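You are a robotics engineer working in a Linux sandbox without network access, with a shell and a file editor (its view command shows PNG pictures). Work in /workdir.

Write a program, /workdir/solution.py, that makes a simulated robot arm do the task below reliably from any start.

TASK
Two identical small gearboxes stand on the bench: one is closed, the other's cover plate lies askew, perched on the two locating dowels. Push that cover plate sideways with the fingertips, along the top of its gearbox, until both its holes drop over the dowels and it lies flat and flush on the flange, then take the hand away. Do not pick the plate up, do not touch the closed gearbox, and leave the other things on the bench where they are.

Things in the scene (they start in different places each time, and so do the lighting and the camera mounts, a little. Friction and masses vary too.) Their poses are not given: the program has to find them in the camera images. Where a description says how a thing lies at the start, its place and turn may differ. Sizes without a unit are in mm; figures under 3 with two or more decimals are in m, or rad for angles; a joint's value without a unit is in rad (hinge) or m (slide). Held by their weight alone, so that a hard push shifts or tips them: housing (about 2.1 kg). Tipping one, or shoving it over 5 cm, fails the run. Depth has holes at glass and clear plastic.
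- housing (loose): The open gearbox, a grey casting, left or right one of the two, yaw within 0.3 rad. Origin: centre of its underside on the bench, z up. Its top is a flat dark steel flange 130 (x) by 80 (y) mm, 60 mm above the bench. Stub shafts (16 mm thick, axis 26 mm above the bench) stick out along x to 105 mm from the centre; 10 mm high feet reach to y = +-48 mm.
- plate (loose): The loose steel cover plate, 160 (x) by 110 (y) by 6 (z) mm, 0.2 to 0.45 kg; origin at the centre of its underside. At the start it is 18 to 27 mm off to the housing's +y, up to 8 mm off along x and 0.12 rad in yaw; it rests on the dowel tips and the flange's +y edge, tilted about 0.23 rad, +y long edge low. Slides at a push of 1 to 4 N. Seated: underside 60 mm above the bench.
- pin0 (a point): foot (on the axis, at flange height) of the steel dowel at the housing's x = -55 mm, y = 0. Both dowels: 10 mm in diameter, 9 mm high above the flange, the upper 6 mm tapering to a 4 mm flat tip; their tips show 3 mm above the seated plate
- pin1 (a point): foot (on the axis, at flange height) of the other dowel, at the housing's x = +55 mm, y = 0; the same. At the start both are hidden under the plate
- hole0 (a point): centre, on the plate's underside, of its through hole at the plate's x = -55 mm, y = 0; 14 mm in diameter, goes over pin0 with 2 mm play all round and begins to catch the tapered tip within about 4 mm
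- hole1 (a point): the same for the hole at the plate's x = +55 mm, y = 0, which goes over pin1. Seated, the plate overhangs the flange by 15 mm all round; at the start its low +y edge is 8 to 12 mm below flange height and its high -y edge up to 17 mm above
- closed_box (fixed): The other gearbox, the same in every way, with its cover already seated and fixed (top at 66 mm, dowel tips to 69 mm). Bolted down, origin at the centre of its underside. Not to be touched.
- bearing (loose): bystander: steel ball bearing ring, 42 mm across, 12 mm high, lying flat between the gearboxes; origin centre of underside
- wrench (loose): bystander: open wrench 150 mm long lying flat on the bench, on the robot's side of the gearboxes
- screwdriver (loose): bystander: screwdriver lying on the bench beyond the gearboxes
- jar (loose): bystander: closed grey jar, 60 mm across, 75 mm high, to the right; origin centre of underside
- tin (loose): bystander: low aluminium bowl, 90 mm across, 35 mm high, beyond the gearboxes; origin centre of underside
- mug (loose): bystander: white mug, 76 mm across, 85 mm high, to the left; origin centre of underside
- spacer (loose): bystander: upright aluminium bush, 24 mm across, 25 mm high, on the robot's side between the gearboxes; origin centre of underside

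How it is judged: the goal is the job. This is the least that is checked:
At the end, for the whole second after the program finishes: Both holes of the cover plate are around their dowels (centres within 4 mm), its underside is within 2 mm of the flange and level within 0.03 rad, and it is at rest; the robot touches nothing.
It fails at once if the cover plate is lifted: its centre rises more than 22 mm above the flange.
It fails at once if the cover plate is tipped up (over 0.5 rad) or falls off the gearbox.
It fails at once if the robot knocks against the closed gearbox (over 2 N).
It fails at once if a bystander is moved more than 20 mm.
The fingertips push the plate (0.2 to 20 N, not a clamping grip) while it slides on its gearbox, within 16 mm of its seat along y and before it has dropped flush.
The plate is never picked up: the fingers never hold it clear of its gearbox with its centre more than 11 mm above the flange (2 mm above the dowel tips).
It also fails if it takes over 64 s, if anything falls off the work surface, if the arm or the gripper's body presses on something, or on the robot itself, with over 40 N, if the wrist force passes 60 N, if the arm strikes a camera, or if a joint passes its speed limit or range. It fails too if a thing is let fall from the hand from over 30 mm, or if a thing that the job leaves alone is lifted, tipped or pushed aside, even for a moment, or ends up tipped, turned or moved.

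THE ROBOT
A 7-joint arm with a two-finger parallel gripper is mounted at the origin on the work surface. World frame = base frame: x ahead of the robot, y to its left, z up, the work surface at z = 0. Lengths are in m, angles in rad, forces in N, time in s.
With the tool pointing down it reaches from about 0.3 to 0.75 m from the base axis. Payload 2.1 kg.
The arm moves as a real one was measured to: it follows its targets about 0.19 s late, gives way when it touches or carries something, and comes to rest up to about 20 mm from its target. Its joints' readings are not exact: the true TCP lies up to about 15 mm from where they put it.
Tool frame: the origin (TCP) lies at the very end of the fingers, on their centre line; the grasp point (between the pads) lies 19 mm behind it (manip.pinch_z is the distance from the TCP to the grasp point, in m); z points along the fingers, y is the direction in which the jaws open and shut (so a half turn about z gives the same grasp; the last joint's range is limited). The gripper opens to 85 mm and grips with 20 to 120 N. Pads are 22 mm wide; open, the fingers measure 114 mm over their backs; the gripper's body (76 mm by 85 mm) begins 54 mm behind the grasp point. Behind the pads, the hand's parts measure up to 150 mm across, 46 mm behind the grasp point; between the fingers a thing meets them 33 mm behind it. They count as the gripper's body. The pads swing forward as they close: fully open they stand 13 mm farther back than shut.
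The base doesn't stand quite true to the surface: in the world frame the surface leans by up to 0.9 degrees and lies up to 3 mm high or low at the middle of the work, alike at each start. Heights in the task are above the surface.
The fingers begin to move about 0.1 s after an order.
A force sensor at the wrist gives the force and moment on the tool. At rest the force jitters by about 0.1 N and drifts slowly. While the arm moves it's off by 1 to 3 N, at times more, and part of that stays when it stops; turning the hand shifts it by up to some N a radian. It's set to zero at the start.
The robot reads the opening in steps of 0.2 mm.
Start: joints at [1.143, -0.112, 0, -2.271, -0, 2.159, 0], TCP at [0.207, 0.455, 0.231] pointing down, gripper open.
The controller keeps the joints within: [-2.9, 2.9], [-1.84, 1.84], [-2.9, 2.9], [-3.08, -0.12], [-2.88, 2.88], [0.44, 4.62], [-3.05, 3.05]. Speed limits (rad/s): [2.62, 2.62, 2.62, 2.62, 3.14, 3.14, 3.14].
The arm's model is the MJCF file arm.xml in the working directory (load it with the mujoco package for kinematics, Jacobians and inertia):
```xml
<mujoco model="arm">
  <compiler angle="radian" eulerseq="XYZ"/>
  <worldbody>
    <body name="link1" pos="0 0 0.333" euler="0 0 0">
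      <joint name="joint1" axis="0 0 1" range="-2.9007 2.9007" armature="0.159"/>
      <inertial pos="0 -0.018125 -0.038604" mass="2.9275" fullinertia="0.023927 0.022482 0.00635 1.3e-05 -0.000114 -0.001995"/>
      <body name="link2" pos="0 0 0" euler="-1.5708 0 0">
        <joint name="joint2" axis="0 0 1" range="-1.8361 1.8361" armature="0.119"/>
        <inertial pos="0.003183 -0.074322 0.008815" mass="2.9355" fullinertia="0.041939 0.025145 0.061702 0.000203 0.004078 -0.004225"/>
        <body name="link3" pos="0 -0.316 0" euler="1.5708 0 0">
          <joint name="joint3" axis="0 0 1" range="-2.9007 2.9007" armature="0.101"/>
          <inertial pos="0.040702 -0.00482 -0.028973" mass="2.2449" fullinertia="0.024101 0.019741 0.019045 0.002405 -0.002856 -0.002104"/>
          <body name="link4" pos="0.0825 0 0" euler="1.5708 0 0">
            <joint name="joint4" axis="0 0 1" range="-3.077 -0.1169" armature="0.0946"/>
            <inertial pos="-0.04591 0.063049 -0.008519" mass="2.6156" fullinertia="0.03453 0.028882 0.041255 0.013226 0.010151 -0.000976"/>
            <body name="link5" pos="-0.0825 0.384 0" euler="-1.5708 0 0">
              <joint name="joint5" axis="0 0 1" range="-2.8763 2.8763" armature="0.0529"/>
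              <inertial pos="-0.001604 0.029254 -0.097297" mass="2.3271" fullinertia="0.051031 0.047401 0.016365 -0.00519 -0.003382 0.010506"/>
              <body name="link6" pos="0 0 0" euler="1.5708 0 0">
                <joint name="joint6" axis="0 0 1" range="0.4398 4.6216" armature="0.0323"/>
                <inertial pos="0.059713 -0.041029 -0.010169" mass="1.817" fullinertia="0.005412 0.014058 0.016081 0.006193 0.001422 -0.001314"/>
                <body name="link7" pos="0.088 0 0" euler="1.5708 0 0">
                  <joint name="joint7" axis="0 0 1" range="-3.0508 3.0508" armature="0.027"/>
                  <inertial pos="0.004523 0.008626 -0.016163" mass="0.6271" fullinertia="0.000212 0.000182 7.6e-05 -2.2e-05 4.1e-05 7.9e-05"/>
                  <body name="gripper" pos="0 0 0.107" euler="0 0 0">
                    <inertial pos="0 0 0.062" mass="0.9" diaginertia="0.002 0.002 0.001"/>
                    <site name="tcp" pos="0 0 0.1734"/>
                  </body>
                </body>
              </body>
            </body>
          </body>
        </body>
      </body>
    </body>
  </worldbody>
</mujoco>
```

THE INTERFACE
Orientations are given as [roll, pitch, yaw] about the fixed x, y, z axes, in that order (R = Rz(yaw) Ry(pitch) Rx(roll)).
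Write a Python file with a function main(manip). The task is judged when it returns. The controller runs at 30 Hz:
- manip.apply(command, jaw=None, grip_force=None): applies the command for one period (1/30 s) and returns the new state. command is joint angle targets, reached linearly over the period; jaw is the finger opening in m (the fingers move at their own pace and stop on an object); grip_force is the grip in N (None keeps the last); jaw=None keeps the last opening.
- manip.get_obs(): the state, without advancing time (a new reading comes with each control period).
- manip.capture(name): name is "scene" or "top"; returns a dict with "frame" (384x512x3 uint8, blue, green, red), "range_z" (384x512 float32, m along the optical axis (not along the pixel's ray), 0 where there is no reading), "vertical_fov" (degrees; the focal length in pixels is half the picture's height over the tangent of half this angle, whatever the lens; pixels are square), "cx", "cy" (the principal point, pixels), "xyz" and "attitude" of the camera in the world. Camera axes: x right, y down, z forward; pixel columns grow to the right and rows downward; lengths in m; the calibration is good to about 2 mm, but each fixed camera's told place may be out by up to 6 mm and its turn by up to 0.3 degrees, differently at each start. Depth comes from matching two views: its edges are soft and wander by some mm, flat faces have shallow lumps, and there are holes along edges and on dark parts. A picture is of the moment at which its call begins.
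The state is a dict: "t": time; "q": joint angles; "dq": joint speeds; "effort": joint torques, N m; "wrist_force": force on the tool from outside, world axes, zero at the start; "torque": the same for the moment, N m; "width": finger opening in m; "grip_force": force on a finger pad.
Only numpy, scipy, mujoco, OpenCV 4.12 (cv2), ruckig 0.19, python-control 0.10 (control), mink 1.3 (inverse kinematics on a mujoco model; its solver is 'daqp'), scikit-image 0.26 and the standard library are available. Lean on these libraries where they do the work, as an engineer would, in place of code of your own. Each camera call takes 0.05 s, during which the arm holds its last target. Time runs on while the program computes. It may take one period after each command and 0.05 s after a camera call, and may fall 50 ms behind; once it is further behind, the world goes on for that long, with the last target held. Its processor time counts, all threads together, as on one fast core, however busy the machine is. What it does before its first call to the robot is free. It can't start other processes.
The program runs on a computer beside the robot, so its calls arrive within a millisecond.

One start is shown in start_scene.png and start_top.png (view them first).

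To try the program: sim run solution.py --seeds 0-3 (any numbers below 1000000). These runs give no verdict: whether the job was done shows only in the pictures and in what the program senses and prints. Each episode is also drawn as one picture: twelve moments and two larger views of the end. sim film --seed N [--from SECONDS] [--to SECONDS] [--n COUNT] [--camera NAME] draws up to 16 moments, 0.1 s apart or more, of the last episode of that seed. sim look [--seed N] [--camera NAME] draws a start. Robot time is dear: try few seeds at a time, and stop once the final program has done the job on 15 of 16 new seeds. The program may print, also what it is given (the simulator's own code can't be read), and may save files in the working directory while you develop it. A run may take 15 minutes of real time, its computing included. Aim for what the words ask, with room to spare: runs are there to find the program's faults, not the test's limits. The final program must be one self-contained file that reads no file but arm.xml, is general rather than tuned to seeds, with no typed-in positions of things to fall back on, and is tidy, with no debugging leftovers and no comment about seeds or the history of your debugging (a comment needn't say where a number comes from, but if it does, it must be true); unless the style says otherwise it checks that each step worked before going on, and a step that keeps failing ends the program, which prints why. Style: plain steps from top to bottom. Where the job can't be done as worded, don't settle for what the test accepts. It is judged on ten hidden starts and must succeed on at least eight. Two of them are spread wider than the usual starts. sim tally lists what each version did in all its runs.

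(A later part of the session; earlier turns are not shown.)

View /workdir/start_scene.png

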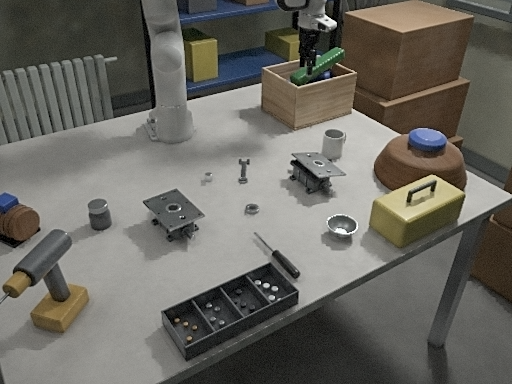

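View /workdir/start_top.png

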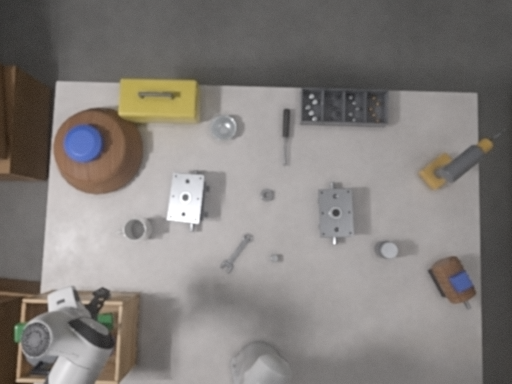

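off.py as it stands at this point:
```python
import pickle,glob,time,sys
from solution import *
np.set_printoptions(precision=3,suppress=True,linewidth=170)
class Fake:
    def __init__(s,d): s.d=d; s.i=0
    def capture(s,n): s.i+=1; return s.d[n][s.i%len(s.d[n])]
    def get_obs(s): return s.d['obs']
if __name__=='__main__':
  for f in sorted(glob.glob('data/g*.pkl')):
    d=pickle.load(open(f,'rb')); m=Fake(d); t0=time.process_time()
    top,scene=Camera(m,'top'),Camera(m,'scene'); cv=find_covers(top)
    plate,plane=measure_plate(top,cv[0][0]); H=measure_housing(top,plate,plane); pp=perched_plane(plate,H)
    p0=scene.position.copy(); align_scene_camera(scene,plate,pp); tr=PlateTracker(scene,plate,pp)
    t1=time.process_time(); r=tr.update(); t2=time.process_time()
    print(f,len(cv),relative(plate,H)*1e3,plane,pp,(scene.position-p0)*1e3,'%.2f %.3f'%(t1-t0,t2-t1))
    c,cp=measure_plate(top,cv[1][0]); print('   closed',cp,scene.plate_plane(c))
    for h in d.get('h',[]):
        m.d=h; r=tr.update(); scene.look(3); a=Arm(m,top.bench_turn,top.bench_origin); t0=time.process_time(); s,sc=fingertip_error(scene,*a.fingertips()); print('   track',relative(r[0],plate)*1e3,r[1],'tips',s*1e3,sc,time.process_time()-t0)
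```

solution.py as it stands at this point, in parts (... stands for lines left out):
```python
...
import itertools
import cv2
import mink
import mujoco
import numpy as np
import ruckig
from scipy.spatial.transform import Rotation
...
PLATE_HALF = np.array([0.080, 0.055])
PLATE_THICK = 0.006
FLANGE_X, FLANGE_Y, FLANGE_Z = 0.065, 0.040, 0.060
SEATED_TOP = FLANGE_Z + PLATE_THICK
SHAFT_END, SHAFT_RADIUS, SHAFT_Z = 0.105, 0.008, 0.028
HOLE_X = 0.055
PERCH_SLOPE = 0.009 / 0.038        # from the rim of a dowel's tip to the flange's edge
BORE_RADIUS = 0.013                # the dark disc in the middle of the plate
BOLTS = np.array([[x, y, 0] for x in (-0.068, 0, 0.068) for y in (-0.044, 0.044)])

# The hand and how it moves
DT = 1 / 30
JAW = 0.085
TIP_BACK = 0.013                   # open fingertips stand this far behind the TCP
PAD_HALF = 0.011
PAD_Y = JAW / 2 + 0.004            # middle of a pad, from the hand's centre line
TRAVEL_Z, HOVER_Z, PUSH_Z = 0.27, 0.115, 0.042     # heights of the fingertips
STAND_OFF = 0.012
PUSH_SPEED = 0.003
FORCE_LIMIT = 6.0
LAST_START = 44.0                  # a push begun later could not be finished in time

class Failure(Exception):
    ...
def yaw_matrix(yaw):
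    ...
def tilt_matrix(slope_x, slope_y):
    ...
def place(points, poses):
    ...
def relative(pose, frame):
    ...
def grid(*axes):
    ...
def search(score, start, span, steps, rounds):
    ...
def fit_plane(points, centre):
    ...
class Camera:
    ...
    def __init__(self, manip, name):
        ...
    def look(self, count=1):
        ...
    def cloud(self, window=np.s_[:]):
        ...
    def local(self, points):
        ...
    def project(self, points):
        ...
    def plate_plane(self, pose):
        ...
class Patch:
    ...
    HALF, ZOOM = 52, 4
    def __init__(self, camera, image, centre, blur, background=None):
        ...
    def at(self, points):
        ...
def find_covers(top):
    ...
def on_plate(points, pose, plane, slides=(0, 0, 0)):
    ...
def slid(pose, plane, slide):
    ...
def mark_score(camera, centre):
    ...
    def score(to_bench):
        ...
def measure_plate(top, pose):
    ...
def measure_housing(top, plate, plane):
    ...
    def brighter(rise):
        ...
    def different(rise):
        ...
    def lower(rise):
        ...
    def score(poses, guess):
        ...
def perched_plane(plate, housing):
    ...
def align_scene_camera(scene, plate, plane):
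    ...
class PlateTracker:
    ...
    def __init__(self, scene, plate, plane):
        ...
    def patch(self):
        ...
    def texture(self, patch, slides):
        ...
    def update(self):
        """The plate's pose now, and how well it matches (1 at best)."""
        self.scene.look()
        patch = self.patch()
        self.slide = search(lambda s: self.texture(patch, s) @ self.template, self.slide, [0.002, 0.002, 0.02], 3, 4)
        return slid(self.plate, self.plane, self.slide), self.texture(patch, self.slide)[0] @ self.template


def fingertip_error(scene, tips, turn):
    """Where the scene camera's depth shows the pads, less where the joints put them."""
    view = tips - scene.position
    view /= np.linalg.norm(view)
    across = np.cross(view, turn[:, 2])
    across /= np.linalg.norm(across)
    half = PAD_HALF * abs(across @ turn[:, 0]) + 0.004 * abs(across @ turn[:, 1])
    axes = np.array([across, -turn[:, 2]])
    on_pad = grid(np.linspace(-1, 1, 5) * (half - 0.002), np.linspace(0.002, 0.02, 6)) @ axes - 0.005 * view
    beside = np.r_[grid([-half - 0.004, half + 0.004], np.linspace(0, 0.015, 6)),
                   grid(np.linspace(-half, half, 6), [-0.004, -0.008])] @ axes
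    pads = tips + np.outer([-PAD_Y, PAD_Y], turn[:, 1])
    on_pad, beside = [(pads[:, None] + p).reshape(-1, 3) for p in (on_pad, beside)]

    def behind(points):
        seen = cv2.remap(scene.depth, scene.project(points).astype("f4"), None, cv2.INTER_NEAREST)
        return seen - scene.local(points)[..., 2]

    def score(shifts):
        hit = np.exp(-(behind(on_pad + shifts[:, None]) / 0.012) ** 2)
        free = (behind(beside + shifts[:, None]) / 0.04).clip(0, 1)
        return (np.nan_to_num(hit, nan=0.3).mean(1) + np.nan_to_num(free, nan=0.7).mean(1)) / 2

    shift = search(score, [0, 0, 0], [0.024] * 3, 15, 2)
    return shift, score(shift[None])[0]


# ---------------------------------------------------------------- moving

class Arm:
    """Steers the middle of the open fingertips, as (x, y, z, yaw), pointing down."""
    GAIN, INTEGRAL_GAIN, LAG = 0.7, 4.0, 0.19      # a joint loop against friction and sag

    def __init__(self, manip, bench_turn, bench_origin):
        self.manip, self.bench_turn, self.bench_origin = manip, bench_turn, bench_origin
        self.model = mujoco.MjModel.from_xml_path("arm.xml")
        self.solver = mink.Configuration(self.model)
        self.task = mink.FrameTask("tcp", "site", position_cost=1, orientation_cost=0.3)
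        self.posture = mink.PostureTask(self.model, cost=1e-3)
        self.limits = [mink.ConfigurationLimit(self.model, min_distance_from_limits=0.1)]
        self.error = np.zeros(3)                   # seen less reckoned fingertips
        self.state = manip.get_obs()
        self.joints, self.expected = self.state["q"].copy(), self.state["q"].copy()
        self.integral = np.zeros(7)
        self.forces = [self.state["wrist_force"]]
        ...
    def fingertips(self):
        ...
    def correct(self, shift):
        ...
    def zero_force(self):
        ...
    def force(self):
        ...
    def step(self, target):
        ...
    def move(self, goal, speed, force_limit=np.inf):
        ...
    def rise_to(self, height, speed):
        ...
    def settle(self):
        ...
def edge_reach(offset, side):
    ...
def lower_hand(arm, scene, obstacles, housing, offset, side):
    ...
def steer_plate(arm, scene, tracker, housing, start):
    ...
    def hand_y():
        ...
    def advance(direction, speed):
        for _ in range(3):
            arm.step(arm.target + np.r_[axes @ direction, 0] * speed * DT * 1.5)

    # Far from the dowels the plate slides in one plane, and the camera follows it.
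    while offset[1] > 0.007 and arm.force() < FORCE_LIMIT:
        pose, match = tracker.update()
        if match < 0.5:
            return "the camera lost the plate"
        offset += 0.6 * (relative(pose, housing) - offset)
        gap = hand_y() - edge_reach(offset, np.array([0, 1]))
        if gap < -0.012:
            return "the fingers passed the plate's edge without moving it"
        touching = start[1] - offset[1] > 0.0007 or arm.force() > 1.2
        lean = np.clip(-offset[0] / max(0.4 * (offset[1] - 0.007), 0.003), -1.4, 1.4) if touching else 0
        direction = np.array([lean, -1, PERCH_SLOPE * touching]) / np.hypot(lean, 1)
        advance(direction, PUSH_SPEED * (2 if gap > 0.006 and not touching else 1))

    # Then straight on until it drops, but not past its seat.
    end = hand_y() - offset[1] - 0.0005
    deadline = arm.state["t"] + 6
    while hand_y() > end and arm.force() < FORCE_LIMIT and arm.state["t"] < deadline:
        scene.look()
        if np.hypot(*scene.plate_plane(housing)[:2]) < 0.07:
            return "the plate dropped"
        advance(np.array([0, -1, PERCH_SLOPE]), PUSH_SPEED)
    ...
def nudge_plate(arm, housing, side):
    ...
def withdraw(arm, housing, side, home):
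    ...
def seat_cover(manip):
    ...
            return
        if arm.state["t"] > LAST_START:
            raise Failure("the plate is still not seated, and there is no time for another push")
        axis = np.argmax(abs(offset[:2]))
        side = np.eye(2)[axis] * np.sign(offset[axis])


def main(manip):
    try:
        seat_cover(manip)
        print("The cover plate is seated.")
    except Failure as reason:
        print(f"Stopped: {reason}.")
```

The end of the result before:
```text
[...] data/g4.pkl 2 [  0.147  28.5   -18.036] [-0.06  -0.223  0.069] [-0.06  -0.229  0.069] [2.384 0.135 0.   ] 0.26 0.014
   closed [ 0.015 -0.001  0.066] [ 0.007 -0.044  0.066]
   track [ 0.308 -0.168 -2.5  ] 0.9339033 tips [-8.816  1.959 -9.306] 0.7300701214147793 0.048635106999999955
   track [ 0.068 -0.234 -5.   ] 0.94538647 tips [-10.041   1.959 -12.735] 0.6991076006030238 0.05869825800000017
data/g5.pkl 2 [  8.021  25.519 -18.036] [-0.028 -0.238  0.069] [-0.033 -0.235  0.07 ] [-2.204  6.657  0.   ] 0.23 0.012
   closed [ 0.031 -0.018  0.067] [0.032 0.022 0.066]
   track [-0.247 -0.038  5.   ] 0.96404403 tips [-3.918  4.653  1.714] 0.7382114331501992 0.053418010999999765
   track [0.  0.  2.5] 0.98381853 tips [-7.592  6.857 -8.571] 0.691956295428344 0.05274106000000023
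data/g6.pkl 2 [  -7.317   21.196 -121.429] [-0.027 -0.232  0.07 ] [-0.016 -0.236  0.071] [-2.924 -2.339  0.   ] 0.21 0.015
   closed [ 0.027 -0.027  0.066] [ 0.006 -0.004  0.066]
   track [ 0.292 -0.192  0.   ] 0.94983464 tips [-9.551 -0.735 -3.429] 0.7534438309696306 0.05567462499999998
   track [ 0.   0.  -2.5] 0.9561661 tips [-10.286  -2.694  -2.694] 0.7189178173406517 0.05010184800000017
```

```bash
cd /workdir; cat > off2.py <<'E'
from off import *
ims=[]
for i in (4,5,6):
    d=pickle.load(open(f'data/g{i}.pkl','rb')); m=Fake(d)
    top,scene=Camera(m,'top'),Camera(m,'scene'); cv=find_covers(top)
    plate,plane=measure_plate(top,cv[0][0]); H=measure_housing(top,plate,plane); pp=perched_plane(plate,H); align_scene_camera(scene,plate,pp); row=[]
    for h in d['h']:
        m.d=h; scene.look(3); a=Arm(m,top.bench_turn,top.bench_origin); tips,R=a.fingertips(); s,sc=fingertip_error(scene,tips,R)
        print(s*1e3,sc)
        u,v=scene.project(tips).astype(int); sl=np.s_[v-30:v+20,u-25:u+25]
        dd=scene.depth[sl]-scene.local(tips)[2]; dm=cv2.applyColorMap(np.nan_to_num((dd+.1)/.3*255).clip(0,255).astype('u1'),cv2.COLORMAP_TURBO); dm[np.isnan(dd)]=0
        for im in(cv2.cvtColor(scene.grey[sl].astype('u1'),8),dm):
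            im=cv2.resize(im,None,fx=10,fy=10,interpolation=0)
            for sh,col in((0,(255,0,0)),(s,(255,255,255))):
              for k in(-1,1):
                P=tips+sh+grid([-.011,.011],[k*.0425,k*.05],[0,-.037])@R.T
                cv2.polylines(im,[cv2.convexHull(((scene.project(P)-[u-25,v-30]+.5)*10).astype('i4'))],True,col,1)
            row.append(im)
    ims.append(np.hstack(row))
cv2.imwrite('a.png',np.vstack(ims))
E
python3 off2.py
```

View /workdir/a.png

```text
[-8.816  1.959 -9.306] 0.7300702970150197
[-10.041   1.959 -12.735] 0.6991076006030238
[-3.918  4.653  1.714] 0.7382115047792934
[-7.592  6.857 -8.571] 0.691956295428344
[-9.551 -0.735 -3.429] 0.7534438962234398
[-10.286  -2.694  -2.694] 0.7189178173406517
```

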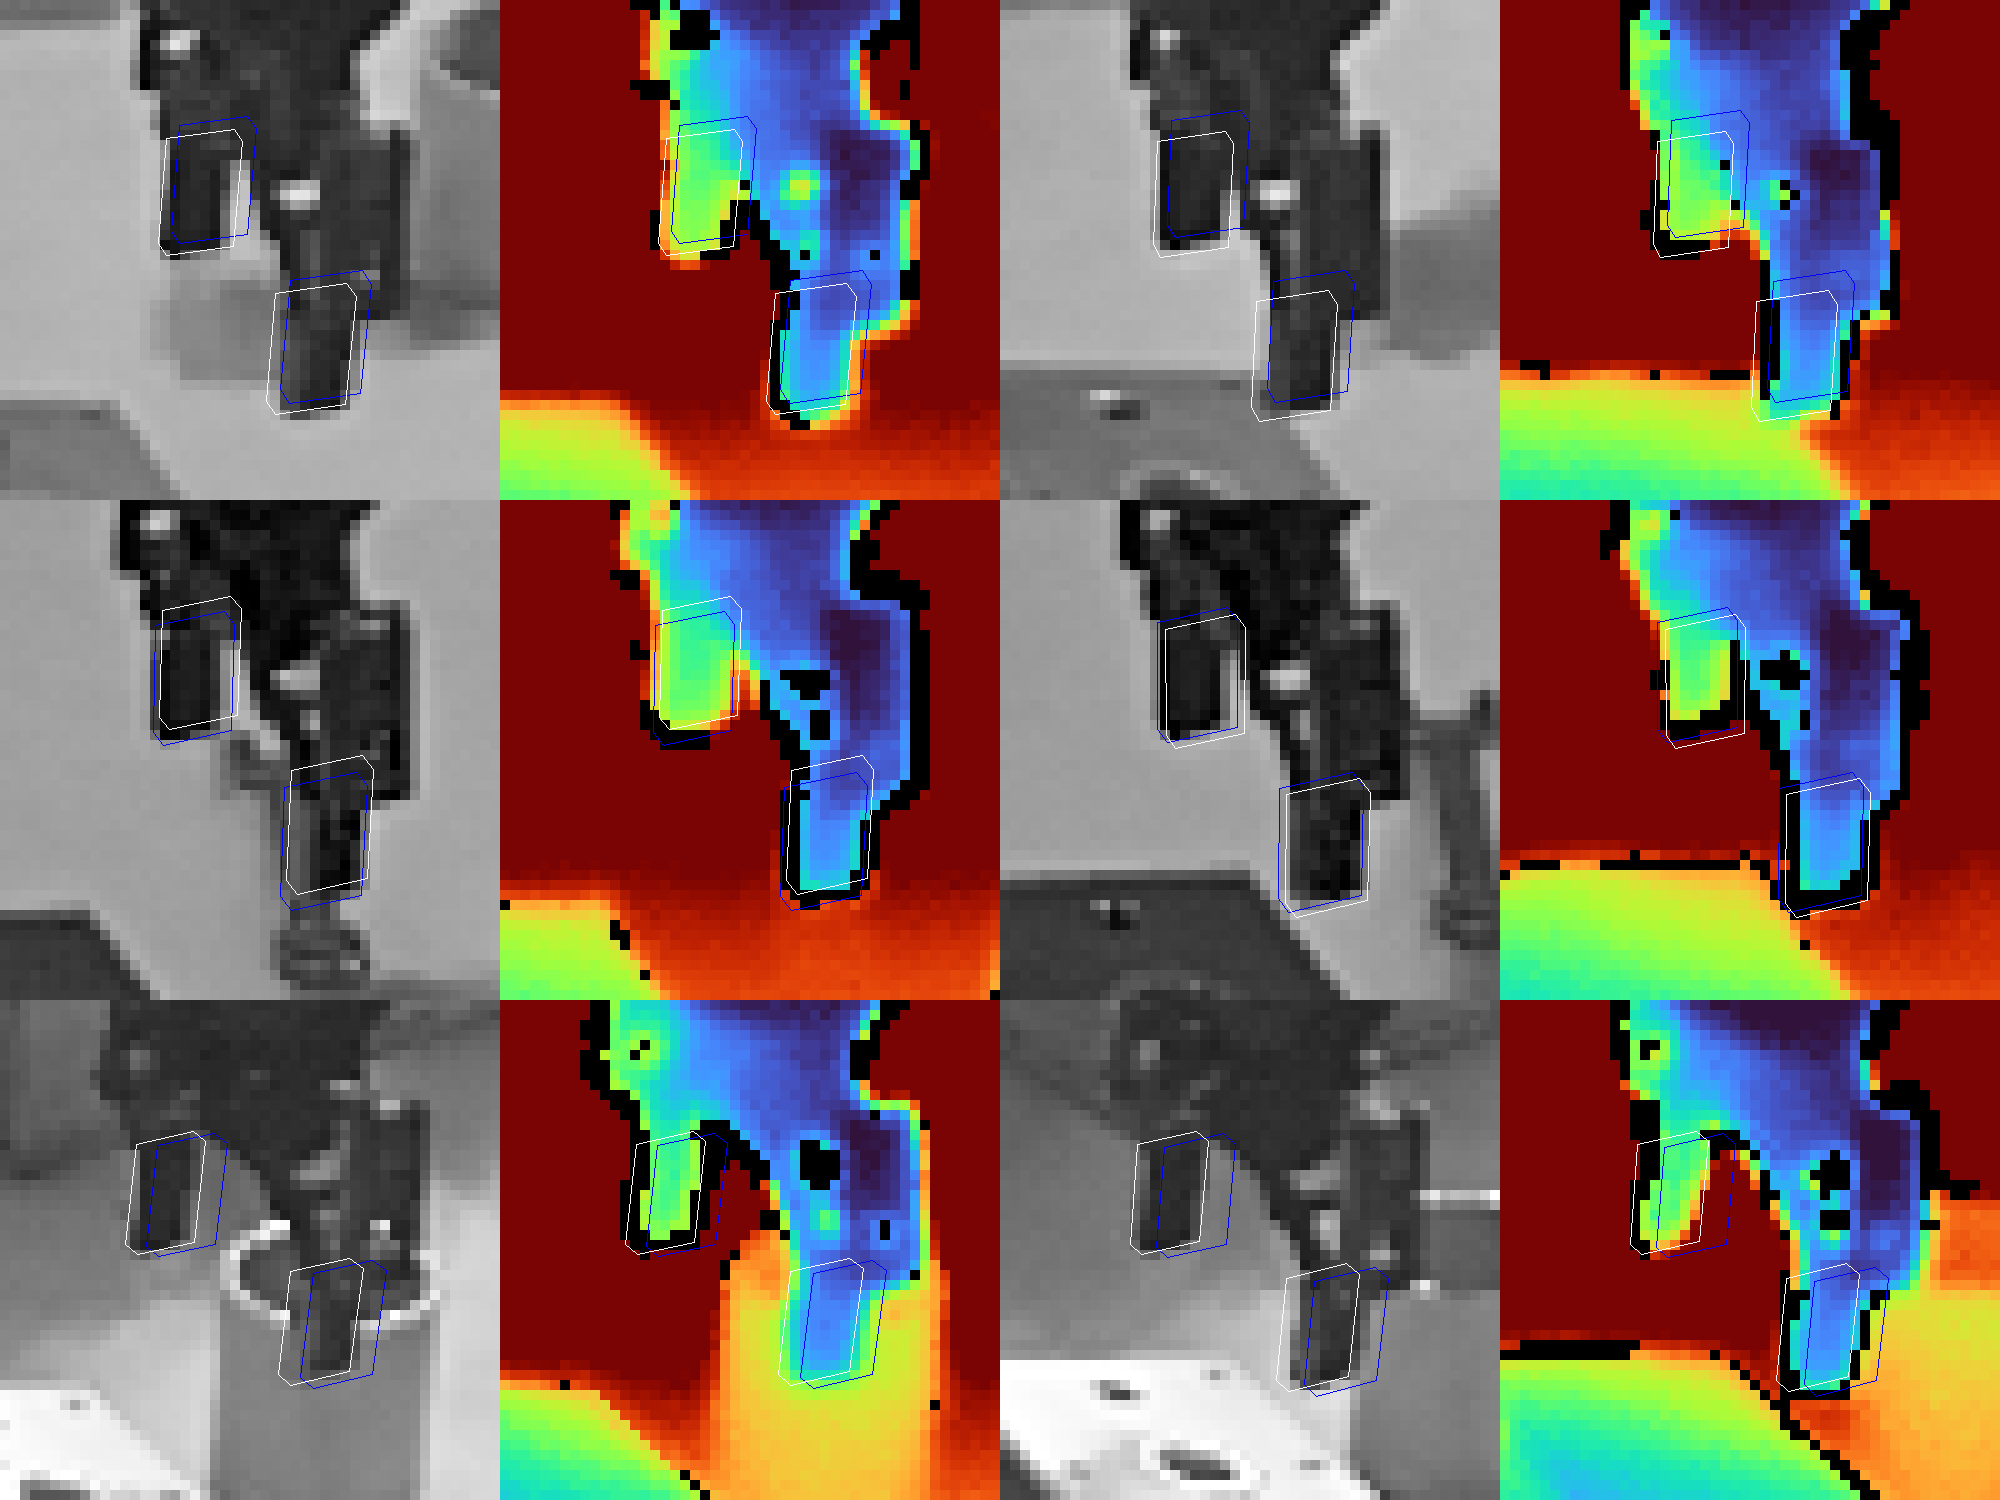

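```bash
cd /workdir; python3 - <<'E'
s=open('solution.py').read()
a=s.index('def fingertip_error'); b=s.index('# ---------------------------------------------------------------- moving')
s=s[:a]+'''def fingertip_error(scene, tips, turn):
    """Where the scene camera shows the pads, less where the joints put them, and how sure that is."""
    view = tips - scene.position
    view /= np.linalg.norm(view)
    across = np.cross(view, turn[:, 2])
    across /= np.linalg.norm(across)
    axes = np.array([across, -turn[:, 2]])
    half = PAD_HALF * abs(across @ turn[:, 0]) + 0.003 * abs(across @ turn[:, 1])
    pads = tips + np.outer([-PAD_Y, PAD_Y], turn[:, 1])

    def on_pads(sideways, upward):
        return (pads[:, None] + grid(sideways, upward) @ axes).reshape(-1, 3)

    width = np.linspace(-1, 1, 5) * (half - 0.002)
    inside = on_pads(width, np.linspace(0, 0.016, 6))
    outside = np.r_[on_pads([-half - 0.003, half + 0.003], np.linspace(0, 0.012, 4)), on_pads(width, [-0.006, -0.009])]
    shade = cv2.GaussianBlur(np.log(scene.grey + 20), (0, 0), 0.6)

    def read(image, points):
        return cv2.remap(image, scene.project(points).astype("f4"), None, cv2.INTER_LINEAR)

    def behind(points):
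        return read(scene.depth, points) - scene.local(points)[..., 2]

    def score(shifts):
        """The pads are darker and nearer than what surrounds them."""
        pad, around = inside + shifts[:, None], outside + shifts[:, None]
        darker = (read(shade, around) - read(shade, pad).mean(1, keepdims=True)).clip(0, 0.8).mean(1)
        near = np.nan_to_num(abs(behind(pad)) < 0.04).mean(1) + np.isnan(behind(pad)).mean(1)
        return darker + 0.5 * near - 0.5 * (behind(around) < 0.01).mean(1)

    shift = search(lambda s: score(s @ axes), [0, 0], [0.03, 0.03], 31, 2) @ axes
    core = behind(on_pads([-0.003, 0, 0.003], np.linspace(0.008, 0.024, 6))[None] + shift - 0.007 * view)
    core = core[abs(core) < 0.04]
    if len(core) < 6:
        return shift, 0.0
    return shift + view * np.median(core), score(shift[None])[0]


'''+s[b:]
s=s.replace("np.nan_to_num(abs(behind(pad)) < 0.04).mean(1) + np.isnan(behind(pad)).mean(1)","1 - (abs(behind(pad)) > 0.04).mean(1)")
s=s.replace("PAD_Y = JAW / 2 + 0.004 ","PAD_Y = JAW / 2 + 0.005 ")
open('solution.py','w').write(s)
E
python3 off2.py
cat > mk.py <<'E'
import sys
s=open('solution.py').read()
for a,b in zip(sys.argv[1::2],sys.argv[2::2]):
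    assert a in s,a
    s=s.replace(a,b)
s=s.replace('def main(manip):','def real_main(manip):')
s=s.replace("        advance(direction, PUSH","        LOG['steer'].append([arm.state['t'],*(relative(pose,housing)*1e3),match,gap*1e3,lean,*((arm.fingertips()[0]-np.r_[housing[:2],0])@axes*1e3),*((np.mean(arm.forces[-3:],0)-arm.force_zero)@axes)])\n        advance(direction, PUSH")
s=s.replace("        advance(np.array([0, -1","        LOG['end'].append([arm.state['t'],*(scene.plate_plane(housing)[:2]@axes[:2,:2]),scene.plate_plane(housing)[2]*1e3,*((arm.fingertips()[0]-np.r_[housing[:2],0])@axes*1e3),*((np.mean(arm.forces[-3:],0)-arm.force_zero)@axes)])\n        advance(np.array([0, -1")
s+='''
LOG=dict(steer=[],end=[],shots=[],obs=[])
def main(manip):
    import pickle,os
    class W:
        def get_obs(s): return manip.get_obs()
        def apply(s,*a,**k):
            o=manip.apply(*a,**k); LOG['obs'].append(o); return o
        def capture(s,n):
            c=manip.capture(n); LOG['shots'].append((n,manip.get_obs(),c)); return c
    try: real_main(W())
    finally:
        sh=LOG['shots']; LOG['shots']=sh[:18]+sh[18:-8:4]+sh[-8:]
        f='data/r%03d.pkl'%len(os.listdir('data')); print(f); pickle.dump(LOG,open(f,'wb'))
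'''
open('dev.py','w').write(s)
E
cat > show.py <<'E'
import pickle,sys,numpy as np
np.set_printoptions(precision=2,suppress=True,linewidth=170)
for n in sys.argv[1:]:
    L=pickle.load(open('data/r%03d.pkl'%int(n),'rb')); print(n,'t x y yaw match gap lean hx hy hz fx fy fz'); print(np.array(L['steer'])[::3]); print(np.array(L['end'])[::-2][::-1])
E
```

View /workdir/a.png

```text
[ -9.602   1.01  -11.565] 1.2321254293123882
[-9.437  0.44  -9.865] 1.2143268942832948
[-7.566  2.21  -3.99 ] 1.1991637110710145
[-9.016  5.441 -7.123] 1.2908201813697815
[-6.589 -1.788 -1.189] 0.9634679396947226
[-8.095 -1.97  -2.115] 1.0417566776275635
```

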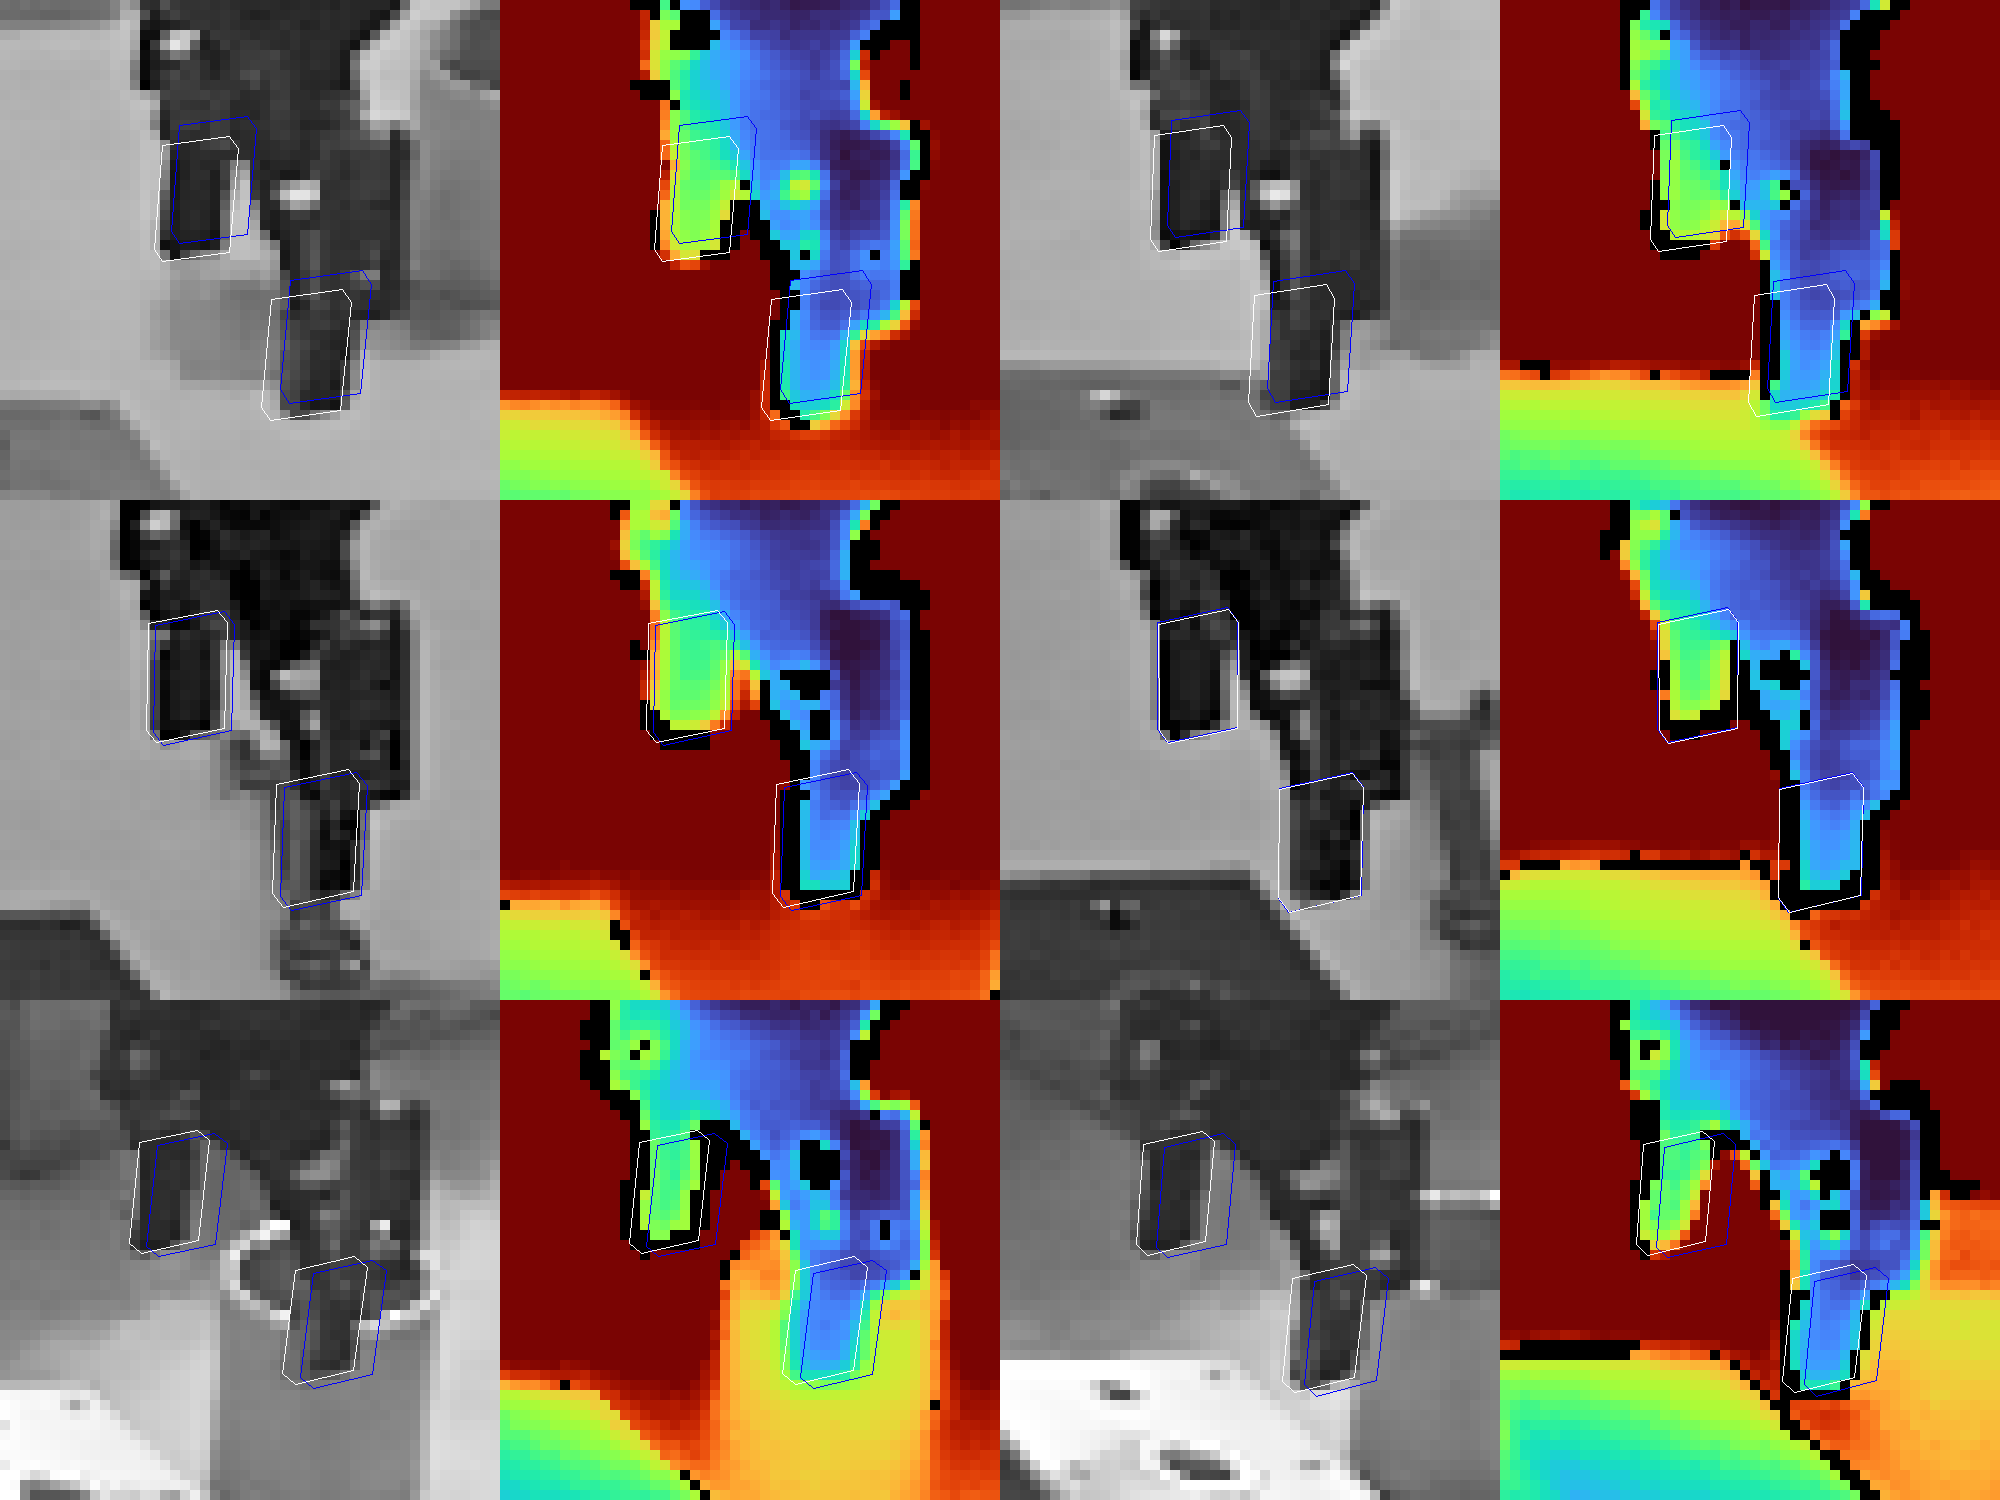

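```bash
cd /workdir; python3 mk.py; sim run dev.py --seeds 5-6; python3 show.py 7 8
```

```text
seed 5: ran (27.93 s, 0.35 s of it while the program computed)
  peaks (forces smoothed over 0.04 s; joint_speed as a share of its limit): {'wrist_N': 3.75, 'joint_speed': 0.36}
  printed:
    housing at [ 0.494 -0.126 -0.138], plate off by [  7.7  25.5 -18. ] (mm, mm, mrad)
    fingertips seen [-7.5  2.6 -5.1] mm off (match 1.20), room 39 mm
    the plate dropped
    plate off by [-0.7 -0.5 28.6], tilt 0.016 rad, -0.1 mm high
    The cover plate is seated.
    data/r007.pkl
seed 6: ran (29.72 s, 0.31 s of it while the program computed)
  peaks (forces smoothed over 0.04 s; joint_speed as a share of its limit): {'wrist_N': 4.15, 'joint_speed': 0.41}
  printed:
    housing at [ 0.498  0.18  -0.068], plate off by [  -6.8   20.9 -121.4] (mm, mm, mrad)
    fingertips seen [-7.9 -3.  -2.3] mm off (match 0.97), room 27 mm
    the plate dropped
    plate off by [1.  0.2 5.3], tilt 0.030 rad, -0.0 mm high
    The cover plate is seated.
    data/r008.pkl
seed 5 drawn, picture: /workdir/pics/film_9_5.png
seed 6 drawn, picture: /workdir/pics/film_9_6.png
2 run
7 t x y yaw match gap lean hx hy hz fx fy fz
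[[  9.07   7.65  25.46 -15.54   0.94  11.22   0.     4.95 103.54  41.52   0.05  -0.01  -0.05]
 [  9.53   7.65  25.46 -15.54   0.94  10.73   0.     4.98 102.99  41.46   0.11   0.15   0.25]
 [  9.97   7.65  25.46 -18.04   0.94   7.62   0.     5.24 100.01  41.49   0.28   0.27  -0.11]
 [ 10.43   7.65  25.46 -15.54   0.93   4.87   0.     5.47  97.18  41.51   0.28   0.18  -0.02]
 [ 10.88   7.4   25.43 -13.04   0.92   3.8    0.     5.35  95.97  41.45   0.2    0.27  -0.02]
 [ 11.32   7.65  25.46 -15.54   0.92   2.26   0.     4.55  94.54  41.68   0.29   0.15   0.07]
 [ 11.78   7.65  25.46 -18.04   0.92   0.75   0.     4.08  93.1   41.83   0.19   0.13  -0.08]
 [ 12.22   7.65  25.46 -13.04   0.91   0.67   0.     3.99  92.81  41.91   0.4    1.08  -0.17]
 [ 12.68   7.75  24.74  -0.54   0.9    0.16  -1.07   3.19  91.32  42.11  -0.03   1.5   -0.03]
 [ 13.12   7.79  24.5   19.46   0.89  -1.35  -1.1    2.42  90.02  42.36   0.16   1.55  -0.04]
 [ 13.57   7.57  24.23  34.46   0.89  -2.64  -1.09   1.76  89.37  42.55   0.74   1.53  -0.39]
 [ 14.03   6.76  22.89  31.96   0.89  -2.69  -1.07   0.7   88.19  42.82   1.29   1.69  -0.28]
 [ 14.47   6.12  22.06  31.96   0.89  -2.29  -1.03  -0.51  87.53  43.11   1.36   1.59  -0.28]
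 [ 14.93   5.23  21.21  29.46   0.87  -2.46  -0.93  -1.39  86.59  43.28   1.28   1.64   0.2 ]
 [ 15.38   4.37  20.11  31.96   0.89  -2.74  -0.85  -2.45  85.19  43.54   1.14   2.22  -0.  ]
 [ 15.82   3.59  18.53  31.96   0.87  -2.46  -0.8   -3.2   83.9   43.78   1.06   2.41   0.19]
 [ 16.27   2.74  17.43  34.46   0.89  -2.72  -0.68  -3.93  82.63  44.01   1.31   2.19   0.3 ]
 [ 16.73   1.92  16.1   31.96   0.87  -2.73  -0.55  -4.63  81.41  44.25   1.29   2.51   0.52]
 [ 17.18   1.31  15.03  31.96   0.87  -2.59  -0.45  -5.32  80.26  44.49   1.28   2.33   0.65]
 [ 17.62   0.74  13.73  34.46   0.87  -2.64  -0.29  -6.03  79.13  44.74   1.16   2.41   0.36]
 [ 18.07   0.13  12.66  36.96   0.87  -2.75  -0.09  -6.61  78.02  44.99   1.26   2.59   0.44]
 [ 18.52  -0.16  11.15  34.46   0.86  -2.53   0.02  -7.01  76.74  45.29   0.82   2.81   0.67]
 [ 18.98  -0.27  10.15  36.96   0.86  -2.56   0.07  -7.08  75.82  45.54   0.35   2.91   0.92]
 [ 19.43  -0.06   8.71  41.96   0.84  -2.63   0.03  -6.98  74.49  45.88  -0.06   3.08   1.04]
 [ 19.88   0.85   5.88  46.96   0.82  -2.43  -0.21  -6.61  72.39  46.51  -0.18   2.94   1.5 ]]
[[20.02 -0.01 -0.21 74.96 -6.51 71.93 46.68 -0.21  2.73  1.76]
 [20.32  0.   -0.17 74.18 -6.36 71.21 46.97 -0.42  3.08  1.85]]
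8 t x y yaw match gap lean hx hy hz fx fy fz
[[  10.21   -7.04   20.59 -116.43    0.9    12.53    0.     -2.25  105.32   41.24    0.07   -0.12    0.09]
 [  10.66   -6.8    20.61 -116.43    0.9    11.64    0.     -3.89  104.24   41.61   -0.06   -0.2     0.21]
 [  11.11   -7.06   20.84 -116.43    0.9     8.36    0.     -3.84  101.19   42.05   -0.18   -0.13    0.43]
 [  11.56   -6.81   20.85 -116.43    0.9     6.08    0.     -4.66   98.91   41.91    0.06   -0.04    0.35]
 [  12.01   -6.81   20.85 -113.93    0.91    2.81    0.     -4.29   95.55   42.27   -0.29   -0.17    0.19]
 [  12.46   -6.81   20.85 -116.43    0.91    1.98    0.     -3.95   94.82   42.02   -0.39    0.31    0.31]
 [  12.91   -6.81   20.85 -116.43    0.9     1.72    1.23   -3.96   94.57   42.17   -0.41    1.25   -0.21]
 [  13.36   -6.8    20.61 -111.43    0.89    1.41    1.25   -3.92   93.9    42.21   -1.04    2.15   -0.08]
 [  13.81   -5.7    19.22 -111.43    0.88    0.67    1.19   -2.77   92.01   42.53   -1.63    2.41    0.58]
 [  14.26   -5.15   18.53 -103.93    0.87    0.82    1.14   -1.98   90.91   42.7    -1.93    2.74    0.64]
 [  14.71   -3.82   17.39  -91.43    0.87    1.03    0.98   -0.96   89.47   42.92   -1.97    2.93    1.08]
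 [  15.16   -3.     16.47  -83.93    0.87    1.16    0.82   -0.07   88.27   43.1    -1.9     3.33    1.46]
 [  15.61   -1.12   14.65  -76.43    0.87    1.55    0.44    1.77   86.6    43.63   -1.97    2.57    0.68]
 [  16.06   -0.32   13.97  -78.93    0.85    1.82    0.17    2.55   85.99   43.9    -1.76    2.44    0.44]
 [  16.51    0.23   13.27  -76.43    0.83    1.71   -0.02    3.21   85.19   44.11   -1.79    2.54    0.64]
 [  16.96    1.28   12.61  -73.93    0.82    1.74   -0.39    3.48   84.15   44.16   -1.37    2.66    0.73]
 [  17.41    1.3    12.37  -66.43    0.84    1.71   -0.43    3.54   83.53   44.12   -1.62    3.28    1.06]
 [  17.86    2.08   11.93  -58.93    0.83    1.69   -0.62    3.65   82.85   44.18   -1.61    3.41    1.16]
 [  18.31    3.46   10.07  -38.93    0.82    1.65   -1.08    3.58   80.36   44.74   -0.97    3.03    0.83]
 [  18.76    4.04    8.89  -16.43    0.81    1.53   -1.34    1.86   77.72   45.24    0.77    1.75    0.5 ]
 [  19.21    3.61    7.89   -1.43    0.8     1.81   -1.26   -0.43   76.24   45.25    0.76    1.32    0.43]
 [  19.66    3.89    7.42    3.57    0.78    1.55   -1.29   -1.14   75.23   45.66    0.83    1.34    0.53]
 [  20.11    4.19    6.71    8.57    0.76    1.76   -1.38   -2.65   75.02   45.52    0.65    1.14    0.41]]
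[[20.26 -0.02 -0.22 74.93 -3.35 75.05 45.4   0.55  0.91  0.23]
 [20.56 -0.05 -0.21 74.8  -3.9  74.75 45.64  0.42  0.71  0.32]
 [20.86 -0.04 -0.2  74.05 -4.46 74.37 45.85  0.29  0.3   0.23]
 [21.16 -0.04 -0.22 74.57 -4.81 74.16 46.13  0.28  0.29  0.05]
 [21.46 -0.03 -0.17 73.94 -4.87 73.99 46.29  0.24  0.41  0.12]
 [21.76 -0.02 -0.17 74.07 -5.   73.38 46.73 -0.22  1.04  0.1 ]
 [22.06 -0.02 -0.17 74.36 -4.95 72.99 46.91 -0.6   1.82 -0.27]
 [22.36 -0.03 -0.18 74.07 -4.79 72.   47.33 -1.16  2.17 -0.17]
 [22.66 -0.02 -0.19 72.7  -4.64 70.59 47.52 -1.27  2.6  -0.45]
 [22.96 -0.07 -0.08 68.43 -4.44 69.68 49.01 -1.53  2.74  0.74]]
```

View /workdir/pics/film_9_6.png

View /workdir/pics/film_9_5.png

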